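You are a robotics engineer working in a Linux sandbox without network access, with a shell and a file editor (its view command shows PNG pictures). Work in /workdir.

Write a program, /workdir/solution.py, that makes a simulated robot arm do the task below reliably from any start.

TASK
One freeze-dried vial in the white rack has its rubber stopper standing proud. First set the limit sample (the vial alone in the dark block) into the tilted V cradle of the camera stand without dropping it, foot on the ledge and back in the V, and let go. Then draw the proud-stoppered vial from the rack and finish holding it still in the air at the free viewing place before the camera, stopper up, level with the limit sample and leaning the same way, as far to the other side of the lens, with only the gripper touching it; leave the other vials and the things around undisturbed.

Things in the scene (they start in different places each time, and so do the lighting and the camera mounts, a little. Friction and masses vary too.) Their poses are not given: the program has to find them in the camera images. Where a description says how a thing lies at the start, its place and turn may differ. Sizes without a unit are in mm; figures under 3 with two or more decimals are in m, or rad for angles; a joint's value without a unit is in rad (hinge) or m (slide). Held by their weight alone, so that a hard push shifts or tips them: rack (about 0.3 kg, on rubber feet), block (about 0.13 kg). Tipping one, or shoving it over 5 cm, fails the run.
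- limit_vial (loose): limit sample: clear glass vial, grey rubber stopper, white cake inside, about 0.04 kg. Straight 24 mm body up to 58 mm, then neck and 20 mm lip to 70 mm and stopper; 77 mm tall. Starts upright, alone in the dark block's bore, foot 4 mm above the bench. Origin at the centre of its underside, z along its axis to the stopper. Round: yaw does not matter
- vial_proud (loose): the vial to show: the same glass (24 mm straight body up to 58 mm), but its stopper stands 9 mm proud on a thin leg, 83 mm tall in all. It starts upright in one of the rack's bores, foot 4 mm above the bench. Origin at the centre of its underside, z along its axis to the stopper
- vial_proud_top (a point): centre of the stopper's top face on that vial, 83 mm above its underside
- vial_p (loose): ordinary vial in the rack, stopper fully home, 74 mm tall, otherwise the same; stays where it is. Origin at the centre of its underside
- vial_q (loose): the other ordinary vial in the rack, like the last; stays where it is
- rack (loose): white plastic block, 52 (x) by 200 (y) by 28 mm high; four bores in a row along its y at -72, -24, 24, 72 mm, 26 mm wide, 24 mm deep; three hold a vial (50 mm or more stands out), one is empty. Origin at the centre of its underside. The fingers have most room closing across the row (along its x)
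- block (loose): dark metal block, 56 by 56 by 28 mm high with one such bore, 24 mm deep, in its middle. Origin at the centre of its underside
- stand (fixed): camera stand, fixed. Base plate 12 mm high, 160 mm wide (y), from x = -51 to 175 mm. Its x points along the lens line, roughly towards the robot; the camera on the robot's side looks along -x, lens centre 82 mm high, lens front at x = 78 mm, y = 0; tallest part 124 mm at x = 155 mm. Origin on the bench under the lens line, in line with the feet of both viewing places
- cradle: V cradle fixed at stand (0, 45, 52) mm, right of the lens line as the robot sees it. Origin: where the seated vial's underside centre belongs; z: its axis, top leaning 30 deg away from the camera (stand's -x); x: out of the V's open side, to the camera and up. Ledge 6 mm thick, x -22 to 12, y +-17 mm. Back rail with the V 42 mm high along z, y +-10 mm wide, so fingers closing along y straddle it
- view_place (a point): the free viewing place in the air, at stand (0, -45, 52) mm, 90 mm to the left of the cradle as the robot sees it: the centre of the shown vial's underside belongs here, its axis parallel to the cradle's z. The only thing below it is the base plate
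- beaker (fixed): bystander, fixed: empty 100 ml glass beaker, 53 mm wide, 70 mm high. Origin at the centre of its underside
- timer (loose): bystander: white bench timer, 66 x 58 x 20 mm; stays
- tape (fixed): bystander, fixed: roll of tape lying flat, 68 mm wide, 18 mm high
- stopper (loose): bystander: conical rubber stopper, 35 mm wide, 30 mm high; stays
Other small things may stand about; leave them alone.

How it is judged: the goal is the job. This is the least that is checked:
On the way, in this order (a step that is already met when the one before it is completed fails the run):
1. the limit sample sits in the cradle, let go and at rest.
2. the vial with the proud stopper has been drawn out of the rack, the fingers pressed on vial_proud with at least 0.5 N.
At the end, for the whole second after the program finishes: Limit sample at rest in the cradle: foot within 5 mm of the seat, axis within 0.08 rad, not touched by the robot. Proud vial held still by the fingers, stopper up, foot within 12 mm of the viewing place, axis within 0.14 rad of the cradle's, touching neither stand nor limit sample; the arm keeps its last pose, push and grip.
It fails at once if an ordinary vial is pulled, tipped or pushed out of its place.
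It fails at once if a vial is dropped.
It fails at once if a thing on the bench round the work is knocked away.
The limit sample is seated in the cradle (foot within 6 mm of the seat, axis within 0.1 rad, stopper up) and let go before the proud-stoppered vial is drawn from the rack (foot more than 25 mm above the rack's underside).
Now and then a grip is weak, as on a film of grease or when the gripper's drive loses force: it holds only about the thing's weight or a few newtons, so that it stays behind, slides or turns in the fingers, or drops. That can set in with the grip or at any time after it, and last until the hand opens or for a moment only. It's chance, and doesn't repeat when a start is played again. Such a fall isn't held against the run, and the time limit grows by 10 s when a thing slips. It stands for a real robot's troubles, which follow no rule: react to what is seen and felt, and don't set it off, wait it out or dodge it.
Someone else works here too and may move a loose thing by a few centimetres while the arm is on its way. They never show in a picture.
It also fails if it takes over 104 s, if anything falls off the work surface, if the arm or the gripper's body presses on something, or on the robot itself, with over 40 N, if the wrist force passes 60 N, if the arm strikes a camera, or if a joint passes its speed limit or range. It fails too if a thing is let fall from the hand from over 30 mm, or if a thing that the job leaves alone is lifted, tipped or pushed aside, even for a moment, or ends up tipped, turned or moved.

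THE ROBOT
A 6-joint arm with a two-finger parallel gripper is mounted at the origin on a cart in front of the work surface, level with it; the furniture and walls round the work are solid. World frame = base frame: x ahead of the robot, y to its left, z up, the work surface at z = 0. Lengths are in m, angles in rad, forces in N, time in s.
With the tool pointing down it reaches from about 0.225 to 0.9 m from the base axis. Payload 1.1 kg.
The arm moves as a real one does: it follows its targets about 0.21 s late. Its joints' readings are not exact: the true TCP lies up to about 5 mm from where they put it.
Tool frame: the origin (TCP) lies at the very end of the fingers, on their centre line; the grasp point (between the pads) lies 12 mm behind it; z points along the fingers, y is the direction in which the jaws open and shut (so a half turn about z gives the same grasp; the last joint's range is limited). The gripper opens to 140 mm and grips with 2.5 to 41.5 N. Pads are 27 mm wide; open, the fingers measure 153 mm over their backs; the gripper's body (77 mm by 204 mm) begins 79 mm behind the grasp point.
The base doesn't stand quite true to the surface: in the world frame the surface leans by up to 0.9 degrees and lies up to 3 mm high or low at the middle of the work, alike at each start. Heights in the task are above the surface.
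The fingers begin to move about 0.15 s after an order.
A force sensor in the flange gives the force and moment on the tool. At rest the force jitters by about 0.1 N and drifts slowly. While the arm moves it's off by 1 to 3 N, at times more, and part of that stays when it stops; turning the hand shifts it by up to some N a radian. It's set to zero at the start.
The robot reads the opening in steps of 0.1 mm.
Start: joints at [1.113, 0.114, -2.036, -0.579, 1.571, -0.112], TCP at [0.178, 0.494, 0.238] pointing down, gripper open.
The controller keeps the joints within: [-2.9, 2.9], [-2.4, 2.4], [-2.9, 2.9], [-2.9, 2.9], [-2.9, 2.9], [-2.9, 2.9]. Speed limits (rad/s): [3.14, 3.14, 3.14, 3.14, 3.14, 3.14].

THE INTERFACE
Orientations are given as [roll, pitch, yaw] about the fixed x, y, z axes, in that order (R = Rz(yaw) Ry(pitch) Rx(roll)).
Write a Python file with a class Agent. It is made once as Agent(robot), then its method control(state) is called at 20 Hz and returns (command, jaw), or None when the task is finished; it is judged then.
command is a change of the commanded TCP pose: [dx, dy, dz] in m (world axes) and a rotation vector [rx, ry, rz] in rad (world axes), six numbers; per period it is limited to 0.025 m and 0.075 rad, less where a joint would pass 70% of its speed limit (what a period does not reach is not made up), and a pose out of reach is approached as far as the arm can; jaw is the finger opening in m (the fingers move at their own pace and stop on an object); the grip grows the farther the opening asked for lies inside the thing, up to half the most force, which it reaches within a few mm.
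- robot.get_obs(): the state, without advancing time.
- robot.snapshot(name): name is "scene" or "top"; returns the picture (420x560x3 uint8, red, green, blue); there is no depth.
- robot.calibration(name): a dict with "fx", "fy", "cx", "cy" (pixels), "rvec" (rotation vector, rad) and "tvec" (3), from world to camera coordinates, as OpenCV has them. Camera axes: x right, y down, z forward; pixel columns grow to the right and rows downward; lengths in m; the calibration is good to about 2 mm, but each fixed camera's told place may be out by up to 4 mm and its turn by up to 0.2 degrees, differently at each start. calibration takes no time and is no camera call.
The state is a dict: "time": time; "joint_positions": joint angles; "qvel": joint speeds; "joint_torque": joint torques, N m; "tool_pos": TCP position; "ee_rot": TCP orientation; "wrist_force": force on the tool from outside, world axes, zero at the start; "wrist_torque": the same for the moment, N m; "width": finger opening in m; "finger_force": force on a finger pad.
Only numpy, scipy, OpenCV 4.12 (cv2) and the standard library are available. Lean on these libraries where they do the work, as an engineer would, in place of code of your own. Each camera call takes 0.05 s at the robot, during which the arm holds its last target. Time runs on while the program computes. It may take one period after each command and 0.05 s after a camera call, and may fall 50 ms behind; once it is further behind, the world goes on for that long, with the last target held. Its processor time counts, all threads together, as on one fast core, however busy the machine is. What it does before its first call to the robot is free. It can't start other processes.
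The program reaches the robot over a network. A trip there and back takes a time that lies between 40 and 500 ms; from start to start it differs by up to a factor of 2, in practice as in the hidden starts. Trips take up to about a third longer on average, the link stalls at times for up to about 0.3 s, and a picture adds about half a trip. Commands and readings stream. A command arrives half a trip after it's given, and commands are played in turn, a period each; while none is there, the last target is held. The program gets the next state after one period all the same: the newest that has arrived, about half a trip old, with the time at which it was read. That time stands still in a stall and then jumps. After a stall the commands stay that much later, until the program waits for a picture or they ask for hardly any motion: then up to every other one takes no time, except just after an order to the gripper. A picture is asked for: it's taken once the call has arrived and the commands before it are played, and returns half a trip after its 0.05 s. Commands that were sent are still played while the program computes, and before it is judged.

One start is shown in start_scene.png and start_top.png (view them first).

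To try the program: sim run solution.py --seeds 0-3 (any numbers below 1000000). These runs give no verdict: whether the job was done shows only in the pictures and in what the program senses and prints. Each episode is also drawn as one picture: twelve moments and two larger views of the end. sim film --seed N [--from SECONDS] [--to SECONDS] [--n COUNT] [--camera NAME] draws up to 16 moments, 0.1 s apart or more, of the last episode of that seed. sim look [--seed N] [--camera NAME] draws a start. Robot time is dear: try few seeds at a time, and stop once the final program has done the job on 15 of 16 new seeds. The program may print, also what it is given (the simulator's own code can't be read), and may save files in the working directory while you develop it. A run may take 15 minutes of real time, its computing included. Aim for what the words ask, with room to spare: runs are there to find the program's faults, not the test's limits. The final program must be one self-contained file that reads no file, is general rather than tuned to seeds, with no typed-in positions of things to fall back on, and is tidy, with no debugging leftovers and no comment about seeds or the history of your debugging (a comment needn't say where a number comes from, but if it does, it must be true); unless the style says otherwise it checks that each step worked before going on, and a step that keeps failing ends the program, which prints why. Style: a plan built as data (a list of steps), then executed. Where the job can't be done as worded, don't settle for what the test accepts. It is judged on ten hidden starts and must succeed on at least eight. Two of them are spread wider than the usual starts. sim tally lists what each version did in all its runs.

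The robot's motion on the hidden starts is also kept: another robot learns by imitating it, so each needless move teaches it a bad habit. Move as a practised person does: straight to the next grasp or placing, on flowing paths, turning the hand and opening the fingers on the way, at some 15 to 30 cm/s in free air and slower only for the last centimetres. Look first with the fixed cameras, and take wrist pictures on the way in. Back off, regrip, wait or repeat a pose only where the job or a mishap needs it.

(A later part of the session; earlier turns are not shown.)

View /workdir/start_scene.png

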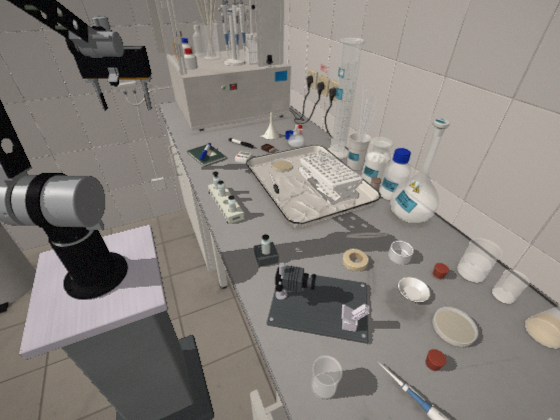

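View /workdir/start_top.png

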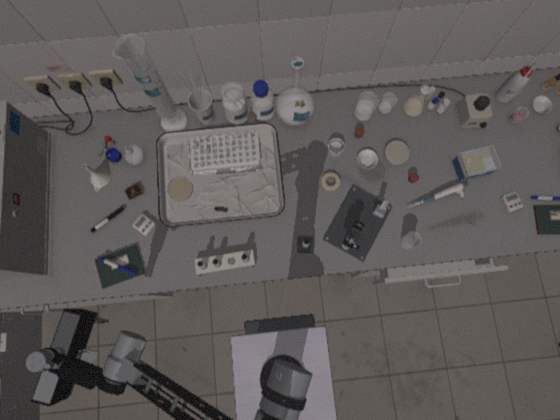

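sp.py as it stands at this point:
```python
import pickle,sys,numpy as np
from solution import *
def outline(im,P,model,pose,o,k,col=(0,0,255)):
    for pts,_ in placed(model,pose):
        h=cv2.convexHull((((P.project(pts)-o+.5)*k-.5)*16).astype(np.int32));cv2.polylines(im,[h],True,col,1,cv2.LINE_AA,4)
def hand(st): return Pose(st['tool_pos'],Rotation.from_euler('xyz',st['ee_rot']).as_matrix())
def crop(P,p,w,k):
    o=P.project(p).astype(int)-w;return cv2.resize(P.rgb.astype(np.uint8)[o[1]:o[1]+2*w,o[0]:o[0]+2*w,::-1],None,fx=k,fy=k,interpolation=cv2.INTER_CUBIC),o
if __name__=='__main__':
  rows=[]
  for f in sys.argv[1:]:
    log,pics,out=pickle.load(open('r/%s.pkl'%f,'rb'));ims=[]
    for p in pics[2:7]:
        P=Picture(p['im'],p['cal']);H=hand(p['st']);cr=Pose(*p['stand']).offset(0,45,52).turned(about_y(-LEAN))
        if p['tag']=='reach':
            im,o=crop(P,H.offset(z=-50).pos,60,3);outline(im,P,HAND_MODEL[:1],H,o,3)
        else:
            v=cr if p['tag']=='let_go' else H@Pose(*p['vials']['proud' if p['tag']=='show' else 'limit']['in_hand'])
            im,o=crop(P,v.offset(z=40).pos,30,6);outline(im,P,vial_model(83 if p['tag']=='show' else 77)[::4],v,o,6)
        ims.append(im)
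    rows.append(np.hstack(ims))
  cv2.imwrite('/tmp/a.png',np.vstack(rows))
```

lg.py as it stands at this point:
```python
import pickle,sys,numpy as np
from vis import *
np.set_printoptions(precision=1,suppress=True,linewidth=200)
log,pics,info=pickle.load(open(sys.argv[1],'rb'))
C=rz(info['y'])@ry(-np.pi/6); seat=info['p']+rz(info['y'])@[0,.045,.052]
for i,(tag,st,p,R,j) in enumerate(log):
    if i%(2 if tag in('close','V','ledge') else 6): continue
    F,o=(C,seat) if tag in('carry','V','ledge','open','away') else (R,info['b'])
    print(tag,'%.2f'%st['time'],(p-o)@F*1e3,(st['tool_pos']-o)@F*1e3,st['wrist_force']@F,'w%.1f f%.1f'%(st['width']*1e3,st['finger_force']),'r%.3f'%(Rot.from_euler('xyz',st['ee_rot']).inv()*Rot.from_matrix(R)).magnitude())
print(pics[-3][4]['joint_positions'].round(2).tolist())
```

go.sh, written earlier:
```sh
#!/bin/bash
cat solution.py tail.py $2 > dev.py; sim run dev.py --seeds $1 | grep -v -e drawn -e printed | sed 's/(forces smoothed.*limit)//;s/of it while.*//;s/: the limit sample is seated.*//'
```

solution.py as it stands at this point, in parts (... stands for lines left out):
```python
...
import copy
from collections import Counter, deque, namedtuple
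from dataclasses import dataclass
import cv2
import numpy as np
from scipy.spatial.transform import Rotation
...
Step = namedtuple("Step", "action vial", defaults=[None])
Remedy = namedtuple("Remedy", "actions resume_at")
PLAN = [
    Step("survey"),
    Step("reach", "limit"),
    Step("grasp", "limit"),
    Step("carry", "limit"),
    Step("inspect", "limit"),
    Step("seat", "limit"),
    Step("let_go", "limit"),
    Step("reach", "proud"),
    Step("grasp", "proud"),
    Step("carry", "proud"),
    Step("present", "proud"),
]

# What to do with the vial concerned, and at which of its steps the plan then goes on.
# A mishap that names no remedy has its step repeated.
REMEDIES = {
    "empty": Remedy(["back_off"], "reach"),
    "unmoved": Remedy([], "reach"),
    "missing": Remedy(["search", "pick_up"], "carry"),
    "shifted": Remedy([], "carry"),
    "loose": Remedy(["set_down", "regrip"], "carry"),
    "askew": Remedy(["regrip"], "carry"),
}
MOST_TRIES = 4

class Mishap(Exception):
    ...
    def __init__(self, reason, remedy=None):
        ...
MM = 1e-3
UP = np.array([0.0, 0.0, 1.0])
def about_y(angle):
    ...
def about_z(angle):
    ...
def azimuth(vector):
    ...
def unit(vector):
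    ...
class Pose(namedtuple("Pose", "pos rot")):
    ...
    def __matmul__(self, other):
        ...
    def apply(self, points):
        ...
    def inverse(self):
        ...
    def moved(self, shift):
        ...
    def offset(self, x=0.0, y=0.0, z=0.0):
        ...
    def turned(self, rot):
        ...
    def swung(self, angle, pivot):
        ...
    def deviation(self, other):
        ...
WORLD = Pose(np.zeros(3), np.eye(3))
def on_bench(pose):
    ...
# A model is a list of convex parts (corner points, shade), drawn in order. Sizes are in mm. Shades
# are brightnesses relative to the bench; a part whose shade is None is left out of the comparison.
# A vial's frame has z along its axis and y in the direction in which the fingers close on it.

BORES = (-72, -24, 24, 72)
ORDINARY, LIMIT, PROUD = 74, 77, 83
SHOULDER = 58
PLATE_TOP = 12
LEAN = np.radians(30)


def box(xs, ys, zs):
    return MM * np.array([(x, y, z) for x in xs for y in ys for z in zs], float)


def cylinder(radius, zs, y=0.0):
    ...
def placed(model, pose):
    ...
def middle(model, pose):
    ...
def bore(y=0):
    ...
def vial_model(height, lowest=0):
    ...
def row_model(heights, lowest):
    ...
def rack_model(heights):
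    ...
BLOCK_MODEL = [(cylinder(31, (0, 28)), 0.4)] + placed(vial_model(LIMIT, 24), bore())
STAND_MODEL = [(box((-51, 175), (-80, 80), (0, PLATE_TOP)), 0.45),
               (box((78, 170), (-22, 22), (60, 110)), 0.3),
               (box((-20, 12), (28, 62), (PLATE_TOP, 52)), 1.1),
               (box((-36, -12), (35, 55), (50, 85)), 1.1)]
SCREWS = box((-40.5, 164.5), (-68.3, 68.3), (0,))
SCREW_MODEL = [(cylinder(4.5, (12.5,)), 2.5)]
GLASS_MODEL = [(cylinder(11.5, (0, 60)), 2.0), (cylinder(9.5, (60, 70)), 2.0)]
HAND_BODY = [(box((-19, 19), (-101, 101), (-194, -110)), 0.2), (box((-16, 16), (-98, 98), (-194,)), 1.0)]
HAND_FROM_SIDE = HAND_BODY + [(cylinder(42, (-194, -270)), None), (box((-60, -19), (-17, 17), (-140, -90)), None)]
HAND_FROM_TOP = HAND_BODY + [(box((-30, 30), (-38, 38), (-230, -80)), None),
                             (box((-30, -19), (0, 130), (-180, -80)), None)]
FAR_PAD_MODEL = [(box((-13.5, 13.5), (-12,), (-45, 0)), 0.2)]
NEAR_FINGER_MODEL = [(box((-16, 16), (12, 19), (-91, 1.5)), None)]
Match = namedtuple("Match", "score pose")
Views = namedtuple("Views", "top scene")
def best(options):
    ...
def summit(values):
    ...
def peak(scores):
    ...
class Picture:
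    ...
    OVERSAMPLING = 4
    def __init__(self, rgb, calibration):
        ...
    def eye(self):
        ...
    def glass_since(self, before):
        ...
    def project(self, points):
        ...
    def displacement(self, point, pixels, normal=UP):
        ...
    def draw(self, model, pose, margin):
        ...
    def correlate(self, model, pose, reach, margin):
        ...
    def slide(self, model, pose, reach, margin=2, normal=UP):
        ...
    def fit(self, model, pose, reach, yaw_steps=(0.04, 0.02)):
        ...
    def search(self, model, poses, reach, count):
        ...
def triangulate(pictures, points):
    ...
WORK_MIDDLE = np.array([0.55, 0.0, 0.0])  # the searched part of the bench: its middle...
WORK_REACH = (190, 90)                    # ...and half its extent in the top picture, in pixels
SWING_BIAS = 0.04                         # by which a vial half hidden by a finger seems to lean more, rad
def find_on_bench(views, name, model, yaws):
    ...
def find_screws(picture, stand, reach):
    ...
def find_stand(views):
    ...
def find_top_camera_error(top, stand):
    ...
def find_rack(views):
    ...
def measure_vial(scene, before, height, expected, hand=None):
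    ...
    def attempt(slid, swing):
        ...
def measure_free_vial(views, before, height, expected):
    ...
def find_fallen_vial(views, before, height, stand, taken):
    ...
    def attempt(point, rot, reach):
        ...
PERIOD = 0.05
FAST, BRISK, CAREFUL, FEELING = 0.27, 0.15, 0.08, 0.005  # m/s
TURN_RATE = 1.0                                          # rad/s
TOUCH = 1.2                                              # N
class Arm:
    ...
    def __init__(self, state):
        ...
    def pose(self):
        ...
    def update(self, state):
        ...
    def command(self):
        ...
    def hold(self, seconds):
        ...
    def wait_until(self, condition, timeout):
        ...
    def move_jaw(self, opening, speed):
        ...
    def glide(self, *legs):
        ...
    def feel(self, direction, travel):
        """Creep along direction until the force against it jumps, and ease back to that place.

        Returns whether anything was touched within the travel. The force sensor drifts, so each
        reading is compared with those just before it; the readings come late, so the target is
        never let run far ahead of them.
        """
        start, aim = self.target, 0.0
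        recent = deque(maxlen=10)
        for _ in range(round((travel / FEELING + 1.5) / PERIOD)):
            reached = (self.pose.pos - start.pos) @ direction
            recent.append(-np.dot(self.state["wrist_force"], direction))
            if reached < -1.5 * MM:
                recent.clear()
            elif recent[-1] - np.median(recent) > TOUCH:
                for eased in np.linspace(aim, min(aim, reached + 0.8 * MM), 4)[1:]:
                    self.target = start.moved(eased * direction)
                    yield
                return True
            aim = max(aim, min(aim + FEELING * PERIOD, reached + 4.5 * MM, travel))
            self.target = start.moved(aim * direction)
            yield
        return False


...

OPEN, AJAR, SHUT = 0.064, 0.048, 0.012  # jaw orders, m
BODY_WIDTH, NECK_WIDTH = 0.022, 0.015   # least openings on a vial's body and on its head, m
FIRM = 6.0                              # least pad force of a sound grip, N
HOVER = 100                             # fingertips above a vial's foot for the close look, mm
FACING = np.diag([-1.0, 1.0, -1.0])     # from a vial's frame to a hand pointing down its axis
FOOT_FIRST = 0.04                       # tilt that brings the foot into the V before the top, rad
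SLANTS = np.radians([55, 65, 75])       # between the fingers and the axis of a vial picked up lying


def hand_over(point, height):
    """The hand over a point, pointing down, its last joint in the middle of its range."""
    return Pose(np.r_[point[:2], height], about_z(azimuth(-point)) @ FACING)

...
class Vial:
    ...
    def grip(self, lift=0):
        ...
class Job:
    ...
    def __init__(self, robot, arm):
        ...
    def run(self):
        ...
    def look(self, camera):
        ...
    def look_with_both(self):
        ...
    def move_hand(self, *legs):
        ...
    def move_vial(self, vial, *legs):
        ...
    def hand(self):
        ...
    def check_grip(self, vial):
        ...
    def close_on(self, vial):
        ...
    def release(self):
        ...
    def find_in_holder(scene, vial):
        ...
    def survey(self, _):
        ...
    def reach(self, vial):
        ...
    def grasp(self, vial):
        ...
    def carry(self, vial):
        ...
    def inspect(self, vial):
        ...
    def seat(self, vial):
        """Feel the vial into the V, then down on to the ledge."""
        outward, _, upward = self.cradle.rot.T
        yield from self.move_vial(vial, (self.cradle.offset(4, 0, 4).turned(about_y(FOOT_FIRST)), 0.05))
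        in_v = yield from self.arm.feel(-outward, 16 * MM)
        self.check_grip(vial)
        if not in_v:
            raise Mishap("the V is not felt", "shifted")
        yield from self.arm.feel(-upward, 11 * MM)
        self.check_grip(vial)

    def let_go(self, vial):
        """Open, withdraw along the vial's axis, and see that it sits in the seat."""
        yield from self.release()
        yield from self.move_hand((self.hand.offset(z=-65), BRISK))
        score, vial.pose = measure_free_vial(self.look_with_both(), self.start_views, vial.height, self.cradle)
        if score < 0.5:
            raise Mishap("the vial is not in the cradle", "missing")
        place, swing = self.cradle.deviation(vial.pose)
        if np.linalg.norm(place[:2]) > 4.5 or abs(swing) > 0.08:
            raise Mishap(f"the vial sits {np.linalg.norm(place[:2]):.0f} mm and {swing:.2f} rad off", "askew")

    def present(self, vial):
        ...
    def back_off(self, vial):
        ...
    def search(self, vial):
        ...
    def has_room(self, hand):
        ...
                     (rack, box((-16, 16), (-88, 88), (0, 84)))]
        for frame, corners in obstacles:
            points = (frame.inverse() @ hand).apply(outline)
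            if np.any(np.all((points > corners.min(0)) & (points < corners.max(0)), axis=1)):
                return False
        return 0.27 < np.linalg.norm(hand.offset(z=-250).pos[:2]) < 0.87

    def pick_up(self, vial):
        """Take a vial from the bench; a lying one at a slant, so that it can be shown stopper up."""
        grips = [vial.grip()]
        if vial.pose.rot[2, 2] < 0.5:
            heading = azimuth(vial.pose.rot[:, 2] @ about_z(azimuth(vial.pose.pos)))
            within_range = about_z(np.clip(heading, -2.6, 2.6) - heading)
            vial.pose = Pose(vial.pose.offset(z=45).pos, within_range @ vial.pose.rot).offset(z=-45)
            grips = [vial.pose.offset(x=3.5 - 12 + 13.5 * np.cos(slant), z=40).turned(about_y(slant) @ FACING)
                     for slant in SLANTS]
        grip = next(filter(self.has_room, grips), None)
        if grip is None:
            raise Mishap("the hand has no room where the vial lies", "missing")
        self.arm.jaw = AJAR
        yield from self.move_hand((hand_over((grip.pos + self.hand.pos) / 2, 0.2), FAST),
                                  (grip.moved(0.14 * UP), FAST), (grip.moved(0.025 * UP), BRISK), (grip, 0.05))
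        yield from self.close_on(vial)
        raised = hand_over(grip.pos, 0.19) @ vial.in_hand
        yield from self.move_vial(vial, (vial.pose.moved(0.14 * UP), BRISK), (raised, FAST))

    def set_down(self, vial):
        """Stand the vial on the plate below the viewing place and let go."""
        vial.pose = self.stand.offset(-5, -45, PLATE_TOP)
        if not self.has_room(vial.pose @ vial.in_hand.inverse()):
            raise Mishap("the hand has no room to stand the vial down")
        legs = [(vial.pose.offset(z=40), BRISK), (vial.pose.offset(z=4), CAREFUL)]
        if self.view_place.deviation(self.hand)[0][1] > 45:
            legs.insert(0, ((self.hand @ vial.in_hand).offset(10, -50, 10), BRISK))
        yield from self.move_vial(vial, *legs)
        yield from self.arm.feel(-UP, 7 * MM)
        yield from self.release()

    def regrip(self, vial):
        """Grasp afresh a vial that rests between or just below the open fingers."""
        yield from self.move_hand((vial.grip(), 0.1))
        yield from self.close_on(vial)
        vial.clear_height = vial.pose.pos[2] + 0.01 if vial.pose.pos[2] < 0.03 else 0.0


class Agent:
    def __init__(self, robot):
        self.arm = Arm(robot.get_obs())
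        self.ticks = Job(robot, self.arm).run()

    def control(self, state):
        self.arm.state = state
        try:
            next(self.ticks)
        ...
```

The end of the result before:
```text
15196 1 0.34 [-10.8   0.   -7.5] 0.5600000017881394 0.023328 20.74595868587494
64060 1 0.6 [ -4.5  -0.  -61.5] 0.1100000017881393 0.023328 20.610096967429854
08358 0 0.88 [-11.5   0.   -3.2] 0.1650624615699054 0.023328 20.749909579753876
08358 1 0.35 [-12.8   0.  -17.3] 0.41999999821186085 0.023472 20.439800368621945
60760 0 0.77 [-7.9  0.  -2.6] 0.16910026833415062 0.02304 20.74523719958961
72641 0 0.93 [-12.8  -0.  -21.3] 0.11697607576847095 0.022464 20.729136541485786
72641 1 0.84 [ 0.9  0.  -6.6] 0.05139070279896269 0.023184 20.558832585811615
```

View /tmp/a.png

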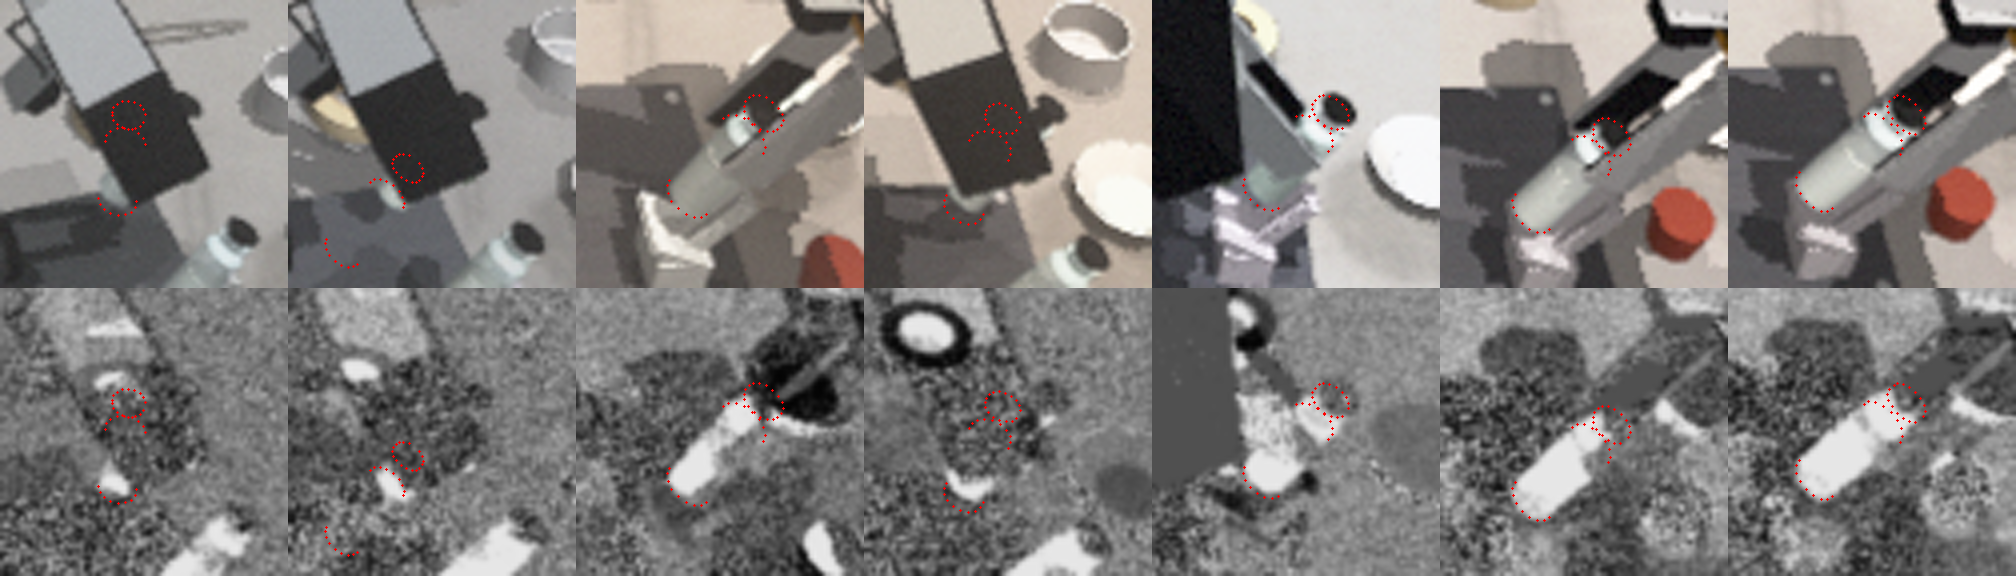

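```bash
cd /workdir; cat > lg.py <<'E'
from sp import *
np.set_printoptions(precision=1,suppress=True,linewidth=200)
log,pics,out=pickle.load(open('r/%s.pkl'%sys.argv[1],'rb'));cr=Pose(*pics[2]['stand']).offset(0,45,52).turned(about_y(-LEAN))
for t,st,tg,j in log[::int(sys.argv[4])]:
    if float(sys.argv[2])<st['time']<float(sys.argv[3]): print(t,'%.2f'%st['time'],cr.deviation(Pose(*tg))[0],cr.deviation(hand(st))[0],st['wrist_force']@cr.rot,'%.1f %.1f'%(st['width']*1e3,st['finger_force']))
E
python3 lg.py 72641 13.5 18.5 6;python3 lg.py 72641 21 29.5 5; python3 lg.py 72641 35.5 38.6 3
```

```text
set_down 13.59 [ 11.6 -79.9  22.4] [ 13.8 -81.1  26.3] [ 3.5  4.1 -2.9] 22.5 20.7
set_down 13.90 [ 10.9 -79.9  21.1] [ 12.1 -81.1  23.9] [ 3.7  4.  -2.5] 22.5 20.7
set_down 14.18 [ 10.1 -79.9  19.8] [ 11.8 -81.2  23. ] [ 3.5  3.7 -2.3] 22.5 20.7
set_down 14.49 [  9.4 -79.9  18.5] [ 11.1 -80.7  21.5] [ 3.3  3.7 -2.5] 22.5 20.7
set_down 14.79 [  8.6 -79.9  17.2] [ 10.3 -80.6  20.2] [ 3.7  3.2 -2.3] 22.5 20.7
set_down 15.09 [  8.2 -79.9  16.5] [  9.6 -80.7  18.9] [ 3.7  3.9 -2.7] 22.5 20.7
set_down 15.39 [  8.2 -79.9  16.5] [  8.9 -80.7  17.6] [ 3.7  4.1 -2.9] 22.5 20.7
set_down 15.69 [  8.2 -79.9  16.5] [  8.6 -80.6  17.2] [ 3.8  4.1 -2.8] 22.5 20.7
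set_down 15.99 [  8.2 -79.9  16.5] [  8.6 -80.7  17.2] [ 3.8  4.3 -2.9] 22.5 20.7
set_down 16.28 [  8.2 -79.9  16.5] [  8.6 -80.6  17.2] [ 3.7  4.4 -2.7] 22.5 20.7
set_down 16.59 [  8.2 -79.9  16.5] [  8.6 -80.7  17.2] [ 3.9  4.5 -2.9] 22.5 20.7
regrip 16.88 [  3.5 -79.9  12. ] [  8.5 -80.7  17.2] [ 4.3  4.2 -2.5] 27.4 0.0
regrip 17.19 [ -6.4 -79.9   2.6] [  8.3 -80.7  17.4] [ 4.6  4.1 -1.6] 47.8 0.0
regrip 17.49 [ -6.4 -79.9   2.5] [  0.7 -80.7  10.5] [ 4.   3.7 -1.4] 48.0 0.0
regrip 17.78 [ -6.4 -79.9   2.5] [ -5.3 -80.7   3.3] [ 4.3  3.9 -2.4] 48.0 0.0
carry 18.07 [ -6.4 -79.9   2.6] [ -6.1 -80.6   3.6] [ 3.7  4.3 -2.4] 23.8 10.5
carry 18.39 [  0.5 -76.2  17. ] [ -6.1 -80.7   3.5] [ 4.3  4.1 -1.2] 23.2 20.6
seat 21.04 [11.4 10.1 61.3] [12.3  9.3 62.5] [ 4.5  3.7 -2.6] 23.2 20.6
seat 21.29 [ 5.3  9.8 54.8] [12.3  9.3 62.5] [ 4.7  3.9 -2.7] 23.2 20.6
seat 21.54 [ 1.7  9.6 50.9] [11.6  9.4 61.9] [ 4.4  3.3 -2.2] 23.2 20.6
seat 21.79 [ 1.6  9.6 50.8] [ 6.8  9.8 56.3] [ 4.2  3.4 -2.9] 23.2 20.6
seat 22.04 [ 0.4  9.6 50.8] [ 2.9  9.7 51.8] [ 4.6  4.1 -2.4] 23.2 20.6
seat 22.29 [-0.9  9.6 50.8] [ 2.   9.  51.7] [ 4.8  3.9 -2.4] 23.2 20.6
seat 22.54 [-2.1  9.6 50.8] [ 0.7  8.9 51.6] [ 4.5  4.3 -2.6] 23.2 20.6
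seat 22.77 [-3.4  9.6 50.8] [-0.5  8.9 51.6] [ 4.7  4.1 -2.9] 23.2 20.6
seat 23.04 [-4.6  9.6 50.8] [-1.6  8.8 51.5] [ 4.3  4.1 -3.2] 23.2 20.6
seat 23.29 [-5.9  9.6 50.8] [-2.8  8.8 51.5] [ 4.3  3.7 -2.6] 23.2 20.6
seat 23.53 [-7.1  9.6 50.8] [-4.   8.8 51.5] [ 4.5  3.4 -2.5] 23.2 20.6
seat 23.79 [-8.4  9.6 50.8] [-5.3  8.8 51.5] [ 4.3  3.7 -3.1] 23.2 20.6
seat 24.03 [-9.6  9.6 50.8] [-6.5  8.8 51.5] [ 4.6  3.9 -2.7] 23.2 20.6
seat 24.29 [-10.9   9.6  50.8] [-7.8  8.8 51.5] [ 4.8  3.7 -2.5] 23.2 20.6
seat 24.53 [-12.1   9.6  50.8] [-8.9  8.9 51.6] [ 5.3  3.7 -2.4] 23.2 20.6
seat 24.79 [-11.4   9.6  50.8] [-10.1   9.   51.8] [ 7.2  3.6 -1. ] 23.2 20.5
seat 25.04 [-10.6   9.6  49.8] [-11.2   9.2  52. ] [9.7 4.2 0.4] 23.2 20.5
seat 25.28 [-10.6   9.6  48.6] [-11.7   9.3  51.9] [9.4 4.2 1.3] 23.0 20.4
seat 25.53 [-10.6   9.6  47.3] [-10.9   8.3  49.7] [ 5.9  3.7 -1.3] 23.0 20.6
seat 25.79 [-10.6   9.6  46.1] [-10.5   8.2  49.2] [ 4.6  4.1 -1.8] 23.0 20.6
seat 26.04 [-10.6   9.6  44.8] [-10.4   8.2  48.2] [ 4.8  4.3 -1.9] 23.0 20.6
seat 26.27 [-10.6   9.6  43.6] [-10.4   8.1  47.1] [ 5.   4.5 -2.1] 23.0 20.6
seat 26.54 [-10.6   9.6  42.3] [-10.3   8.5  45.8] [ 5.3  4.2 -2.4] 23.0 20.6
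seat 26.79 [-10.6   9.6  41.1] [-10.3   8.8  44.5] [ 4.7  3.9 -2.1] 23.0 20.6
seat 27.04 [-10.6   9.6  39.8] [-10.2   8.9  43.2] [ 4.6  3.7 -1.7] 23.0 20.6
seat 27.28 [-10.6   9.6  39.8] [-10.2   8.8  42. ] [ 4.9  3.7 -1.7] 23.0 20.6
seat 27.53 [-10.6   9.6  39.8] [-10.2   8.8  40.8] [ 5.1  3.5 -1.7] 23.0 20.6
seat 27.79 [-10.6   9.6  39.8] [-10.3   8.8  40.8] [ 5.   3.2 -1.4] 23.0 20.6
seat 28.04 [-10.6   9.6  39.8] [-10.3   8.8  40.8] [ 4.9  3.4 -0.8] 23.0 20.6
seat 28.28 [-10.6   9.6  39.8] [-10.3   8.8  40.8] [ 4.9  3.4 -0.7] 23.0 20.6
seat 28.54 [-10.6   9.6  39.8] [-10.3   8.8  40.7] [ 4.8  3.2 -0.4] 23.0 20.6
let_go 28.79 [-10.6   9.6  39.8] [-10.3   8.8  40.7] [4.8 3.3 0.1] 23.0 20.6
let_go 29.04 [-10.6   9.6  39.8] [-10.3   8.8  40.7] [4.7 3.5 0.1] 23.0 20.6
let_go 29.29 [-10.2   9.6  49.8] [-10.    8.9  40.1] [ 5.2  3.5 -1.6] 27.8 0.0
seat 35.65 [-0.5  6.3 45.4] [ 4.5  6.8 52.6] [ 5.   4.2 -2.8] 23.5 20.7
seat 35.80 [-1.3  6.3 45.4] [ 1.6  6.  48.3] [ 4.   3.6 -3. ] 23.5 20.7
seat 35.96 [-2.   6.3 45.4] [ 0.3  5.6 46.6] [ 4.4  3.5 -2.2] 23.5 20.7
seat 36.10 [-2.8  6.3 45.4] [-0.   5.6 46.4] [ 4.5  3.6 -1.9] 23.5 20.7
seat 36.25 [-3.5  6.3 45.4] [-0.3  5.4 45.7] [ 4.3  3.8 -2.2] 23.5 20.7
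seat 36.40 [-4.3  6.3 45.4] [-1.1  5.4 45.3] [ 4.4  3.6 -2.5] 23.5 20.7
seat 36.55 [-5.   6.3 45.4] [-2.1  5.5 45.9] [ 4.3  4.2 -2.5] 23.5 20.7
seat 36.68 [-5.8  6.3 45.4] [-2.7  5.5 46. ] [ 4.7  4.1 -2.4] 23.5 20.7
seat 36.85 [-6.5  6.3 45.4] [-3.5  5.5 46. ] [ 5.   4.4 -2.4] 23.5 20.7
seat 37.00 [-7.3  6.3 45.4] [-4.2  5.5 46. ] [ 4.7  4.4 -2.3] 23.5 20.7
seat 37.15 [-8.   6.3 45.4] [-5.   5.5 46. ] [ 4.2  4.2 -2.4] 23.5 20.7
seat 37.30 [-8.8  6.3 45.4] [-5.7  5.5 46. ] [ 4.2  3.8 -2.2] 23.5 20.7
seat 37.45 [-7.6  6.3 45.4] [-6.2  5.5 46. ] [ 6.6  4.  -2.1] 23.5 20.7
seat 37.60 [-6.9  6.3 44.9] [-6.6  5.6 46.1] [10.3  3.7 -1. ] 23.5 20.7
seat 37.75 [-6.9  6.3 44.1] [-6.9  5.6 46.2] [13.7  3.4  0.2] 23.5 20.7
seat 37.90 [-6.9  6.3 43.4] [-7.   5.6 46.2] [14.   3.3  0.4] 23.5 20.7
seat 38.05 [-6.9  6.3 42.6] [-6.7  5.5 46.1] [11.6  4.3  0.6] 23.5 20.7
seat 38.20 [-6.9  6.3 41.9] [-6.7  5.5 46.1] [11.5  4.4  1.6] 23.5 20.7
seat 38.34 [-6.9  6.3 45.3] [-6.7  5.5 46. ] [12.   3.7  2.8] 23.5 20.7
let_go 38.50 [-6.9  6.3 45.3] [-6.7  5.4 45.8] [12.2  2.7  4.1] 23.5 20.8
```

```bash
cd /workdir; python3 - <<'E'
s=open('solution.py').read()
def rep(a,b):
    global s
    assert s.count(a)==1,a
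    s=s.replace(a,b)
rep('["search", "pick_up"]','["search", "pick_up", "set_down", "regrip"]')
rep('np.radians([55, 65, 75])   ','np.radians([55, 65])       ')
rep('''        start, aim = self.target, 0.0
''','''        start, aim, touched = self.target, 0.0, False
''')
a=s.index('            if reached < -1.5 * MM');b=s.index('# ------',a)
s=s[:a]+'''            if reached < 0.3 * MM:
                recent.clear()
            elif recent[-1] - np.median(recent) > TOUCH:
                touched = True
                break
            aim = max(aim, min(aim + FEELING * PERIOD, reached + 4.5 * MM, travel))
            self.target = start.moved(aim * direction)
            yield
        for eased in np.linspace(aim, min(aim, reached + 0.8 * MM), 4)[1:]:
            self.target = start.moved(eased * direction)
            yield
        return touched


'''+s[b:]
rep('''        yield from self.move_vial(vial, (self.cradle.offset(4, 0, 4).turned(about_y(FOOT_FIRST)), 0.05))
''','''        tips = vial.in_hand.inverse().pos[2] / MM
        gap = max(4, RAIL_TOP + 2 - tips)  # the pads stay above the rail until the V has centred the vial
        yield from self.move_vial(vial, (self.cradle.offset(4, 0, gap).turned(about_y(FOOT_FIRST)), 0.05))
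''')
rep('the pads stay above the rail until the V has centred the vial','so that the vial meets the rail and the pads pass over it')
rep('self.arm.feel(-upward, 11 * MM)','self.arm.feel(-upward, (gap + 8) * MM)')
rep('PLATE_TOP = 12\n','PLATE_TOP, RAIL_TOP = 12, 42\n')
rep('''        place, swing = self.cradle.deviation(vial.pose)
        if np.linalg.norm(place[:2]) > 4.5 or abs(swing) > 0.08:
            raise Mishap(f"the vial sits {np.linalg.norm(place[:2]):.0f} mm and {swing:.2f} rad off", "askew")
''','''        place, swing = self.cradle.deviation(vial.pose.offset(z=RAIL_TOP))
        off = np.linalg.norm(place[:2])
        if off > 4.5 or abs(swing) > 0.1:
            raise Mishap(f"the vial sits {off:.0f} mm and {swing:.2f} rad off", "askew")
''')
a=s.index('    def set_down');b=s.index('class Agent')
s=s[:a]+'''    def set_down(self, vial):
        """Stand the vial on the plate below the viewing place, the hand leaning where it has room."""
        spot = self.stand.offset(-5, -45, PLATE_TOP)
        spots = [pose for pose in (spot, spot.turned(about_z(-np.pi / 2)))
                 if self.has_room(pose @ vial.in_hand.inverse())]
        if not spots:
            raise Mishap("the hand has no room to stand the vial down")
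        vial.pose = spots[0]
        height = max(0.04, (self.hand @ vial.in_hand).pos[2] - spot.pos[2])
        yield from self.move_vial(vial, (vial.pose.moved(height * UP), 0.2), (vial.pose.offset(z=25), BRISK),
                                  (vial.pose.offset(z=5), CAREFUL))
        yield from self.arm.feel(-UP, 13 * MM)
        yield from self.release()

    def regrip(self, vial):
        """Grasp afresh a vial that rests on the plate or in the cradle, by the open fingers."""
        in_cradle = np.linalg.norm(vial.pose.pos - self.cradle.pos) < 0.03
        yield from self.move_hand((vial.grip(RAIL_TOP + 1 - vial.grasp_height if in_cradle else 0), 0.1))
        yield from self.close_on(vial)
        vial.clear_height = 0.0 if in_cradle else 0.05


'''+s[b:]
rep('''        raised = hand_over(grip.pos, 0.19) @ vial.in_hand
''','''        raised = hand_over(grip.pos, 0.17) @ vial.in_hand
''')
rep('(vial.pose.moved(0.14 * UP), BRISK)','(vial.pose.moved(0.12 * UP), BRISK)')
rep('''    def pick_up(self, vial):
        """Take a vial from the bench; a lying one at a slant, so that it can be shown stopper up."""''','''    def pick_up(self, vial):
        """Take a vial from the bench; a lying one at a slant, so that it can be stood up again."""''')
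open('solution.py','w').write(s)
E
sed 's/__F__/proud=[(42,8,.03)]/' inj.py > i1.py; ./go.sh 33-34 i1.py
sed 's/__F__/limit=[(30,8,.03)]/' inj.py > i1.py; ./go.sh 35 i1.py
sed 's/__F__/limit=[(24,2,.0245)],proud=[(26,3,.0242)]/' inj.py > i1.py; ./go.sh 27-28 i1.py
```

```text
seed 33: ran (68.76 s, 1.94 s 
  peaks : {'wrist_N': 14.29, 'joint_speed': 0.36}
     held 0.89 0.93 [-3.9  0.  -3.6] 0.04 vs goal [-2.6 -2.5 -3.4]
     feel False 16.0
    17.5 s, seat limit: the V is not felt
     held 0.86 0.93 [14.9  0.   3.3] -0.13 vs goal [14.2  0.6  4.4]
     feel True 10.5
     feel False 0.3
     SEATED 0.86 [-0.6  0.5  0.9] -0.00
    INJECT proud 42 8 0.03
    38.7 s, carry proud: the vial has slid down to its neck
    38.8 s, carry proud: the fingers are empty
    40.6 s, back_off proud: the vial is not seen in its bore
     feel True 6.4
     held 0.90 0.92 [-3.7  0.   2.7] 0.08 vs goal [-2.8  1.4  3.1]
    Done
    key 64060
seed 34: ran (58.23 s, 1.88 s 
  peaks : {'wrist_N': 9.16, 'joint_speed': 0.36}
     held 0.93 0.94 [-1.1  0.  -0.1] -0.00 vs goal [-0.8 -5.4  0.6]
     feel True 5.9
     feel True 5.9
     SEATED 0.78 [ 1.  -0.2  2.4] -0.00
    INJECT proud 42 8 0.03
    27.2 s, carry proud: the vial has slid down to its neck
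    27.3 s, carry proud: the fingers are empty
    29.0 s, back_off proud: the vial is not seen in its bore
     feel True 3.2
     held 0.92 0.92 [-4.3 -0.   3. ] 0.09 vs goal [-4.5  2.8  4. ]
     held 0.93 0.93 [-3.6  0.  -3.2] 0.01 vs goal [-2.9 -3.3 -2.7]
    Done
    key 08358
2 run
seed 35: ran (57.36 s, 1.41 s 
  peaks : {'wrist_N': 5.86, 'joint_speed': 0.47}
    INJECT limit 30 8 0.03
    8.8 s, carry limit: the vial has slid down to its neck
    8.9 s, carry limit: the fingers are empty
    10.4 s, back_off limit: the vial is not seen in its bore
     feel False 13.0
     held 0.81 0.95 [-4.5  0.  -1.6] 0.01 vs goal [-4.1 -4.2 -0.9]
     feel True 3.8
     feel True 5.7
     SEATED 0.77 [5.2 0.3 0.5] -0.06
     held 0.86 0.95 [-1.9 -0.  -2.4] 0.03 vs goal [-1.7 -0.9 -1.6]
    Done
    key 34768
1 run
seed 27: ran (44.29 s, 1.39 s 
  peaks : {'wrist_N': 6.67, 'joint_speed': 0.54}
    INJECT limit 24 2 0.0245
     held 0.92 0.94 [-11.8   0.  -19.7] 0.10 vs goal [-10.1 -10.9 -19.7]
    11.6 s, inspect limit: the vial is loose in the fingers
     feel False 13.0
     held 0.85 0.93 [ 0.   0.  -6.4] 0.04 vs goal [ 0.5 -1.  -5.8]
     feel True 12.5
     feel True 10.6
     SEATED 0.88 [-2.8  3.3  0.6] 0.05
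    INJECT proud 26 3 0.0242
     held 0.94 0.93 [-3.8 -0.  -3.7] 0.01 vs goal [-3.2  0.7 -3.2]
    Done
    key 72641
seed 28: ran (101.14 s, 2.85 s 
  peaks : {'wrist_N': 8.1, 'joint_speed': 0.38}
    INJECT limit 24 2 0.0245
    8.9 s, carry limit: the vial has slid down to its neck
    8.9 s, carry limit: the fingers are empty
    10.6 s, back_off limit: the vial is not seen in its bore
     feel False 13.0
     held 0.90 0.94 [-7.6  0.  -0.1] 0.03 vs goal [-5.  -4.8 -0.6]
     feel True 5.9
     feel True 6.1
     SEATED 0.82 [-2.7 -0.2  0.2] 0.04
    INJECT proud 26 3 0.0242
    53.7 s, carry proud: the vial has slid down to its neck
    53.7 s, carry proud: the fingers are empty
    55.4 s, back_off proud: the vial is not seen in its bore
    68.2 s, pick_up proud: the vial has slid down to its neck
    68.2 s, carry proud: the fingers are empty
    70.2 s, back_off proud: the vial is not seen in its bore
     feel True 7.5
     held 0.90 0.92 [-3.6 -0.   2.1] 0.03 vs goal [-3.7  2.6  3. ]
    Done
    key 15196
2 run
```

```bash
cd /workdir; python3 lg.py 64060 12 17.5 5; python3 lg.py 64060 20.5 28 5;  python3 lg.py 34768 20 40 5 | grep set_down | tail -19; python3 lg.py 72641 13 19 5
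```

```text
seat 12.13 [13.5  0.5 57.2] [15.1 -0.6 60.9] [-3.5 -0.9  0.6] 23.5 16.5
seat 12.38 [ 9.6  1.6 48. ] [15.1 -0.6 60.9] [-3.4 -0.8  0.6] 23.5 16.5
seat 12.62 [ 8.8  1.9 46.2] [13.9 -0.1 60.3] [-3.8 -0.6  0.9] 23.5 16.5
seat 12.88 [ 7.8  1.9 46.2] [10.9  0.6 51.4] [-3.4 -0.8  1.7] 23.5 16.5
seat 13.11 [ 6.5  1.9 46.2] [ 9.4  1.  47.6] [-3.9 -0.4  1. ] 23.5 16.5
seat 13.37 [ 5.3  1.9 46.2] [ 8.8  1.  46.5] [-4.1 -0.   1. ] 23.5 16.5
seat 13.63 [ 4.   1.9 46.2] [ 7.3  1.6 46.7] [-3.9 -0.3  0.6] 23.5 16.5
seat 13.88 [ 2.8  1.9 46.2] [ 6.1  1.9 46.9] [-4.3 -0.3  0.6] 23.5 16.5
seat 14.12 [ 1.5  1.9 46.2] [ 4.9  1.4 46.9] [-3.8 -0.1  0.9] 23.5 16.5
seat 14.38 [ 0.3  1.9 46.2] [ 3.6  1.1 46.9] [-3.8 -0.3  1.2] 23.5 16.5
seat 14.62 [-1.   1.9 46.2] [ 2.4  1.1 47. ] [-3.6 -0.2  1. ] 23.5 16.5
seat 14.88 [-2.2  1.9 46.2] [ 1.1  1.1 46.9] [-3.3 -0.7  0.8] 23.5 16.5
seat 15.12 [-3.5  1.9 46.2] [-0.1  1.1 47. ] [-2.8 -0.5  1.1] 23.5 16.5
seat 15.38 [-4.7  1.9 46.2] [-1.4  1.1 47.1] [-2.4 -0.8  1.2] 23.5 16.5
seat 15.62 [-6.   1.9 46.2] [-2.7  1.1 47. ] [-2.5 -0.8  1.6] 23.5 16.5
seat 15.88 [-7.2  1.9 46.2] [-3.9  1.1 47. ] [-2.1 -0.8  1.5] 23.5 16.5
seat 16.13 [-7.2  1.9 46.2] [-5.2  1.1 47. ] [-2.  -0.9  1.7] 23.6 16.5
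seat 16.38 [-7.2  1.9 46.2] [-6.4  1.1 46.9] [-2.1 -0.7  1.7] 23.6 16.5
seat 16.62 [-7.2  1.9 46.2] [-6.8  1.1 46.9] [-2.4 -0.6  1.7] 23.6 16.5
seat 16.88 [-7.2  1.9 46.2] [-6.9  1.1 46.9] [-2.4 -0.6  1.4] 23.6 16.5
seat 17.12 [-7.2  1.9 46.2] [-6.9  1.1 46.9] [-2.4 -0.8  1.4] 23.6 16.5
seat 17.38 [-7.2  1.9 46.2] [-6.9  1.1 46.9] [-2.5 -0.7  1.3] 23.6 16.5
seat 20.62 [ 0.   0.5 44.1] [11.7  0.7 58.4] [-2.8  0.4  1.6] 23.6 16.5
seat 20.88 [ 0.   0.5 44.1] [ 4.9  0.1 49.6] [-3.1 -0.9  0.8] 23.6 16.5
seat 21.13 [-1.2  0.5 44.1] [ 1.1 -0.2 45.3] [-3.1 -0.3  1.7] 23.6 16.5
seat 21.38 [-2.5  0.5 44.1] [ 0.3 -0.2 45. ] [-3.4 -0.2  1.1] 23.6 16.5
seat 21.63 [-3.7  0.5 44.1] [ 0.1 -0.3 45. ] [-3.3 -0.5  0.9] 23.6 16.5
seat 21.88 [-5.   0.5 44.1] [-1.5  0.2 44.8] [-3.2 -0.4  1. ] 23.6 16.5
seat 22.12 [-6.2  0.5 44.1] [-2.8  0.6 44.8] [-3.3  0.   1.1] 23.6 16.5
seat 22.38 [-7.5  0.5 44.1] [-4.2 -0.  44.8] [-3.5  0.2  0.7] 23.6 16.5
seat 22.62 [-8.7  0.5 44.1] [-5.4 -0.3 44.8] [-3.1  0.2  1. ] 23.6 16.5
seat 22.86 [-10.    0.5  44.1] [-6.6 -0.3 44.9] [-2.9 -0.3  1.3] 23.6 16.5
seat 23.12 [-11.2   0.5  44.1] [-7.8 -0.3 44.9] [-2.1 -0.4  0.8] 23.6 16.5
seat 23.37 [-12.5   0.5  44.1] [-9.1 -0.3 44.9] [-1.6 -0.3  1.2] 23.6 16.5
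seat 23.62 [-10.5   0.5  43.8] [-9.9 -0.3 45. ] [ 3.8 -1.4  2.9] 23.5 20.8
seat 23.88 [-10.5   0.5  42.6] [-10.4  -0.3  45.1] [ 9.1 -2.3  5. ] 23.5 20.8
seat 24.13 [-10.5   0.5  41.3] [-10.5  -0.3  45. ] [ 5.4 -0.9  4.5] 23.5 20.8
seat 24.38 [-10.5   0.5  40.5] [-10.4  -0.3  45. ] [ 5.5 -0.9  5.7] 23.5 20.8
seat 24.63 [-10.5   0.5  40.4] [-10.4  -0.4  44.9] [ 7.1 -1.3  7.6] 23.5 20.8
seat 24.88 [-10.5   0.5  40.3] [-10.5  -0.4  44.8] [ 8.4 -1.9  9.1] 23.5 20.8
seat 25.13 [-10.5   0.5  40.2] [-10.5  -0.4  44.7] [ 8.6 -2.1  9.4] 23.5 20.8
seat 25.38 [-10.5   0.5  40.2] [-10.5  -0.4  44.7] [ 8.4 -2.2  9.1] 23.5 20.8
seat 25.63 [-10.5   0.5  40.1] [-10.5  -0.3  44.6] [ 8.2 -1.9  9.2] 23.5 20.8
seat 25.88 [-10.5   0.5  40.1] [-10.5  -0.3  44.7] [ 8.4 -2.   9.2] 23.5 20.8
seat 26.12 [-10.5   0.5  40.1] [-10.5  -0.4  44.6] [ 8.6 -2.1  9.5] 23.5 20.8
seat 26.37 [-10.5   0.5  40.1] [-10.5  -0.3  44.6] [ 8.6 -2.   9.5] 23.5 20.8
seat 26.63 [-10.5   0.5  40.1] [-10.5  -0.3  44.6] [ 8.8 -2.   9.5] 23.5 20.8
seat 26.88 [-10.5   0.5  40.1] [-10.5  -0.3  44.7] [ 8.7 -2.2  9.4] 23.5 20.8
seat 27.13 [-10.5   0.5  40.1] [-10.5  -0.4  44.6] [ 8.7 -2.1  9.6] 23.5 20.8
seat 27.38 [-10.5   0.5  40.1] [-10.5  -0.3  44.6] [ 8.8 -2.1  9.6] 23.5 20.8
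seat 27.63 [-10.5   0.5  43.8] [-10.5  -0.3  44.6] [ 8.8 -2.2  9.6] 23.5 20.8
let_go 27.86 [-10.5   0.5  43.8] [-10.5  -0.3  44.6] [ 8.7 -2.1  9.5] 23.5 20.8
set_down 28.42 [  0.1 -89.    6.5] [  4.5 -89.7  13.7] [-1.6 -8.6 -6.2] 23.5 20.8
set_down 28.66 [ -0.3 -89.    5.8] [  1.2 -89.7   8. ] [-0.3 -8.3 -6.1] 23.5 20.7
set_down 28.92 [ -0.9 -89.    4.7] [  0.7 -89.7   7.2] [-0.6 -8.4 -6.4] 23.5 20.7
set_down 29.16 [ -1.5 -89.    3.7] [  0.2 -89.7   6.1] [-1.1 -8.  -6.1] 23.5 20.7
set_down 29.42 [ -2.2 -89.    2.6] [ -0.5 -89.7   5.1] [-1.1 -8.1 -6.2] 23.5 20.8
set_down 29.66 [ -2.8 -89.    1.5] [ -1.2 -89.7   4.1] [-0.8 -8.4 -6. ] 23.5 20.8
set_down 29.91 [ -3.4 -89.    0.4] [ -1.8 -89.7   3. ] [-1.  -8.7 -5.8] 23.5 20.7
set_down 30.16 [ -4.  -89.   -0.7] [ -2.4 -89.7   1.9] [-0.7 -8.6 -6.4] 23.5 20.7
set_down 30.41 [ -4.7 -89.   -1.8] [ -3.1 -89.7   0.9] [-0.7 -8.3 -6.4] 23.5 20.8
set_down 30.66 [ -5.3 -89.   -2.8] [ -3.7 -89.7  -0.2] [-0.4 -8.1 -5.9] 23.5 20.8
set_down 30.92 [ -5.9 -89.   -3.9] [ -4.3 -89.7  -1.3] [-1.  -7.7 -6.1] 23.5 20.7
set_down 31.16 [ -6.4 -89.   -4.8] [ -4.9 -89.7  -2.4] [-1.4 -8.2 -5.9] 23.5 20.7
set_down 31.42 [ -6.4 -89.   -4.8] [ -5.6 -89.7  -3.5] [-1.3 -8.5 -5.7] 23.5 20.7
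set_down 31.67 [ -6.4 -89.   -4.8] [ -5.9 -89.7  -4.1] [-1.4 -8.4 -6.1] 23.5 20.8
set_down 31.91 [ -6.4 -89.   -4.8] [ -6.  -89.7  -4.1] [-1.3 -8.5 -6.3] 23.5 20.8
set_down 32.16 [ -6.4 -89.   -4.8] [ -6.  -89.7  -4.1] [-1.4 -8.4 -6. ] 23.5 20.8
set_down 32.40 [ -6.4 -89.   -4.8] [ -6.  -89.7  -4.2] [-1.4 -8.3 -6.1] 23.5 20.7
set_down 32.66 [ -6.4 -89.   -4.8] [ -6.  -89.7  -4.2] [-1.4 -8.5 -5.8] 23.5 20.8
set_down 32.91 [ -6.4 -89.   -4.8] [ -6.  -89.7  -4.2] [-1.5 -8.4 -6. ] 23.5 20.7
set_down 13.15 [ 11.4 -79.9  21.7] [ 14.8 -78.8  28.4] [ 2.6  4.6 -2.2] 22.8 20.7
set_down 13.40 [ 10.9 -79.9  20.9] [ 12.  -80.1  23.4] [ 3.7  4.5 -2.4] 22.8 20.7
set_down 13.65 [ 10.2 -79.9  19.8] [ 11.7 -80.5  22.8] [ 3.7  4.2 -2.3] 22.8 20.7
set_down 13.91 [  9.6 -79.9  18.7] [ 11.3 -80.6  21.8] [ 3.6  4.1 -2.3] 22.8 20.7
set_down 14.15 [  9.  -79.9  17.6] [ 10.7 -80.6  20.7] [ 3.6  4.1 -2.4] 22.8 20.7
set_down 14.40 [  8.4 -79.9  16.5] [ 10.1 -80.6  19.6] [ 3.1  3.8 -2.1] 22.8 20.7
set_down 14.65 [  7.7 -79.9  15.5] [  9.5 -80.6  18.5] [ 3.4  3.6 -2.5] 22.8 20.7
set_down 14.90 [  7.1 -79.9  14.4] [  8.9 -80.6  17.4] [ 3.8  3.3 -2.8] 22.8 20.7
set_down 15.15 [  6.5 -79.9  13.3] [  8.2 -80.6  16.4] [ 4.1  4.1 -2.8] 22.8 20.7
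set_down 15.40 [  5.9 -79.9  12.2] [  7.6 -80.6  15.3] [ 3.6  4.1 -2.6] 22.8 20.7
set_down 15.65 [  5.2 -79.9  11.1] [  7.  -80.6  14.2] [ 4.2  4.4 -2.6] 22.8 20.7
set_down 15.90 [  4.9 -79.9  10.5] [  6.4 -80.6  13.1] [ 4.1  4.  -2.4] 22.8 20.7
set_down 16.15 [  4.9 -79.9  10.5] [  5.7 -80.6  12. ] [ 4.   4.4 -2.5] 22.8 20.7
set_down 16.41 [  4.9 -79.9  10.5] [  5.3 -80.6  11.2] [ 4.3  4.9 -2.6] 22.8 20.7
set_down 16.65 [  4.9 -79.9  10.5] [  5.2 -80.6  11.2] [ 4.3  4.8 -2.7] 22.8 20.7
set_down 16.90 [  4.9 -79.9  10.5] [  5.2 -80.6  11.2] [ 4.2  4.6 -2.6] 22.8 20.7
set_down 17.14 [  4.9 -79.9  10.5] [  5.2 -80.6  11.2] [ 4.1  4.8 -2.4] 22.8 20.7
set_down 17.39 [  4.9 -79.9  10.5] [  5.2 -80.6  11.2] [ 4.1  4.7 -2.5] 22.8 20.7
regrip 17.64 [  4.8 -79.9  10.4] [  5.2 -80.6  11.2] [ 4.3  4.7 -2.5] 22.8 20.7
regrip 17.88 [ -2.  -79.9   5.6] [  5.2 -80.6  11.2] [ 4.5  4.8 -2.3] 30.5 0.0
regrip 18.07 [ -6.5 -79.9   2.5] [  5.2 -80.6  11.2] [ 4.2  4.8 -2.2] 46.8 0.0
regrip 18.40 [ -6.5 -79.9   2.5] [  0.4 -81.9   7.8] [ 3.7  4.3 -1.6] 48.0 0.0
regrip 18.63 [ -6.5 -79.9   2.5] [ -3.9 -81.6   5.1] [ 3.3  4.2 -1.6] 48.0 0.0
regrip 18.90 [ -6.5 -79.9   2.5] [ -5.9 -80.9   3.4] [ 4.1  4.  -2. ] 38.9 0.0
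```

```bash
cd /workdir; cat > t20.py <<'E'
from sp import *
import glob
np.set_printoptions(precision=1,suppress=True,linewidth=200)
for f in sorted(glob.glob('r/*.pkl'))+sorted(glob.glob('r4/*.pkl')):
    log,pics,out=pickle.load(open(f,'rb'))
    B=Views(*[Picture(p['im'],p['cal']) for p in pics[:2]]);S=find_stand(B);cr=S.offset(0,45,52).turned(about_y(-LEAN))
    rough=B.top.slide(STAND_MODEL,S,5).pose;M=find_screws(B.top,rough,2);te=find_top_camera_error(B.top,S)
    d=(np.array([m.pose.pos for m in M])-S.apply(SCREWS)-te)@S.rot/MM
    Ms=find_screws(B.scene,S,2)
    i=[k for k,p in enumerate(pics) if p['tag']=='let_go'][0];a,b=pics[i-2],pics[i-1]
    top=Picture(a['im'],a['cal']);top.view=top.view@WORLD.moved(te);sc=Picture(b['im'],b['cal'])
    H0=hand(b['st']);H=top.slide(HAND_FROM_TOP,H0.moved(b['skew']),4).pose;e=H@Pose(*b['vials']['limit']['in_hand']);m=measure_vial(sc,B.scene,77,e,H).pose
    t=top.slide([(cylinder(11,(40,56)),1.7),(cylinder(11,(57,62)),2.3),(cylinder(9,(70,77)),.7)],m,3,1)
    p=triangulate((top,sc),[t.pose.offset(z=58).pos,m.offset(z=58).pos])
    print(f[-9:-4],'te',(te@S.rot/MM)[:2],d[:,:2].ravel(),'skew',(H.pos-H0.pos)@S.rot/MM,'vial-hand',(p-m.offset(z=58).pos)@cr.rot/MM,round(t.score,2),[o for o in out if 'SEATED' in o][0])
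E
python3 t20.py
```

```text
08199 te [0.6 0.8] [ 0.3  0.1  1.2  1.  -0.3 -0.1  0.4 -1.4] skew [ 5.8 -5.3 -0. ] vial-hand [0.4 0.7 1. ] 0.88  SEATED 0.83 [2.8 0.5 1.6] -0.02
08358 te [0.9 6.2] [-0.1  1.4 -1.8 -1.5 -0.1  0.1  0.1 -0.1] skew [ 0.5 -5.7  0.3] vial-hand [1.  1.1 1.4] 0.89  SEATED 0.78 [ 1.  -0.2  2.4] -0.00
15196 te [-1.9 -3.5] [ 0.7  0.  -0.9 -0.7  0.6  0.6 -0.7 -0. ] skew [ 4.2 -5.7  0.4] vial-hand [1.2 1.2 1.5] 0.78  SEATED 0.82 [-2.7 -0.2  0.2] 0.04
24215 te [-5.5 -2.1] [-0.3  1.5 -0.4  0.5 -0.1 -0.7  0.6 -0.9] skew [ 3.2 -4.8  0.8] vial-hand [1.9 1.  0.2] 0.8  SEATED 0.85 [0.9 0.2 0.7] -0.02
26500 te [ 7.7 -0.4] [ 1.7  0.6 -0.2 -0.5 -0.   0.8 -0.5  0.1] skew [-2.7 -8.8  0.5] vial-hand [0.4 1.3 2.1] 0.88  SEATED 0.88 [ 1.6  3.8 -0.3] -0.00
34768 te [ 3.2 -2.7] [-0.2  0.   0.2 -0.  -0.3  0.1  0.8  0.3] skew [-1.8 -1.5 -0.6] vial-hand [0.3 0.8 1.4] 0.87  SEATED 0.77 [5.2 0.3 0.5] -0.06
45091 te [3.4 6.6] [ 0.5  0.4 -0.3 -0.1  0.3 -0.4  0.  -0. ] skew [ 0.8 -7.7  0.6] vial-hand [0.6 0.7 0.7] 0.76  SEATED 0.87 [-2.4  0.9 -0.6] 0.04
60760 te [ 1.6 -6.6] [ 0.3  0.8 -0.2  0.2 -0.1 -0.4  0.3 -0.4] skew [-4.1 -3.5 -0.2] vial-hand [-1.   0.6  2.8] 0.74  SEATED 0.86 [ 2.9 -0.2  1.8] -0.06
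64060 te [ 0.5 -2.6] [ 0.5  0.2 -0.8 -0.4 -0.  -0.4 -0.2  1.1] skew [-1.2 -0.5  0.1] vial-hand [1.6 1.7 2.1] 0.79  SEATED 0.86 [-0.6  0.5  0.9] -0.00
72641 te [-5.1  2.7] [ 0.4  0.  -0.2 -0.4  0.9  0.5 -0.7  0.1] skew [  2.1 -10.3   0. ] vial-hand [3.6 2.8 3. ] 0.82  SEATED 0.88 [-2.8  3.3  0.6] 0.05
04755 te [-0.3  0.9] [-0.4  0.6  0.   0.1 -0.4 -0.3  0.4 -0.7] skew [ 0.3 -9.8  2.7] vial-hand [1.1 0.9 0.2] 0.82  SEATED 0.91 [1.1 0.1 1.2] -0.02
27792 te [-3.5  0.6] [-0.3  0.7 -0.5 -0.4  0.6  0.3  0.  -0. ] skew [ 5.3 -1.9 -0.3] vial-hand [-0.  -0.  -0.1] 0.86  SEATED 0.77 [3.1 0.7 2. ] -0.04
32814 te [ 1.  -3.3] [ 0.2 -0.4 -2.4 -2.9 -0.2  0.4 -0.2  0.9] skew [ 1.9 -0.  -1. ] vial-hand [0.4 0.9 1.5] 0.89  SEATED 0.90 [-1.  -0.4  0.2] 0.01
66276 te [ 3.3 -6.1] [ 0.6  0.5  0.1 -0.2  0.1 -0.4 -1.3 -0.1] skew [ 0.6 -3.2 -0. ] vial-hand [0.2 0.5 0.8] 0.88  SEATED 0.94 [-1.4 -0.8 -0.1] 0.00
67816 te [-2.3 -7.6] [ 0.4  0.1 -0.1 -0.1 -0.2  0.5 -0.3 -0.1] skew [ 5.3 -2.9 -0.2] vial-hand [0.7 0.7 0.8] 0.85  SEATED 0.89 [ 0.1 -1.1  0. ] -0.01
72245 te [-3.6  1.3] [-0.2  1.3 -1.7 -7.4 -0.7  1.   1.5 -0.7] skew [ 2.2 -5.   0.3] vial-hand [ 0.6  0.1 -0.3] 0.77  SEATED 0.93 [2.2 1.  0.8] -0.01
80390 te [-1.1  4.1] [-0.2  1.  -0.1 -0.2  0.4 -0.1 -0.1  0.1] skew [-0.8 -3.9  0.9] vial-hand [2.5 2.4 2.2] 0.83  SEATED 0.78 [-1.   1.   0.2] 0.02
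85141 te [ 3.1 -4.8] [-0.1  0.1  0.6  0.1  0.   0.2 -0.2 -0.5] skew [ 4.5 -2.9 -1. ] vial-hand [-0.3  0.6  1.3] 0.87  SEATED 0.85 [-1.2 -0.9 -0.1] 0.01
```

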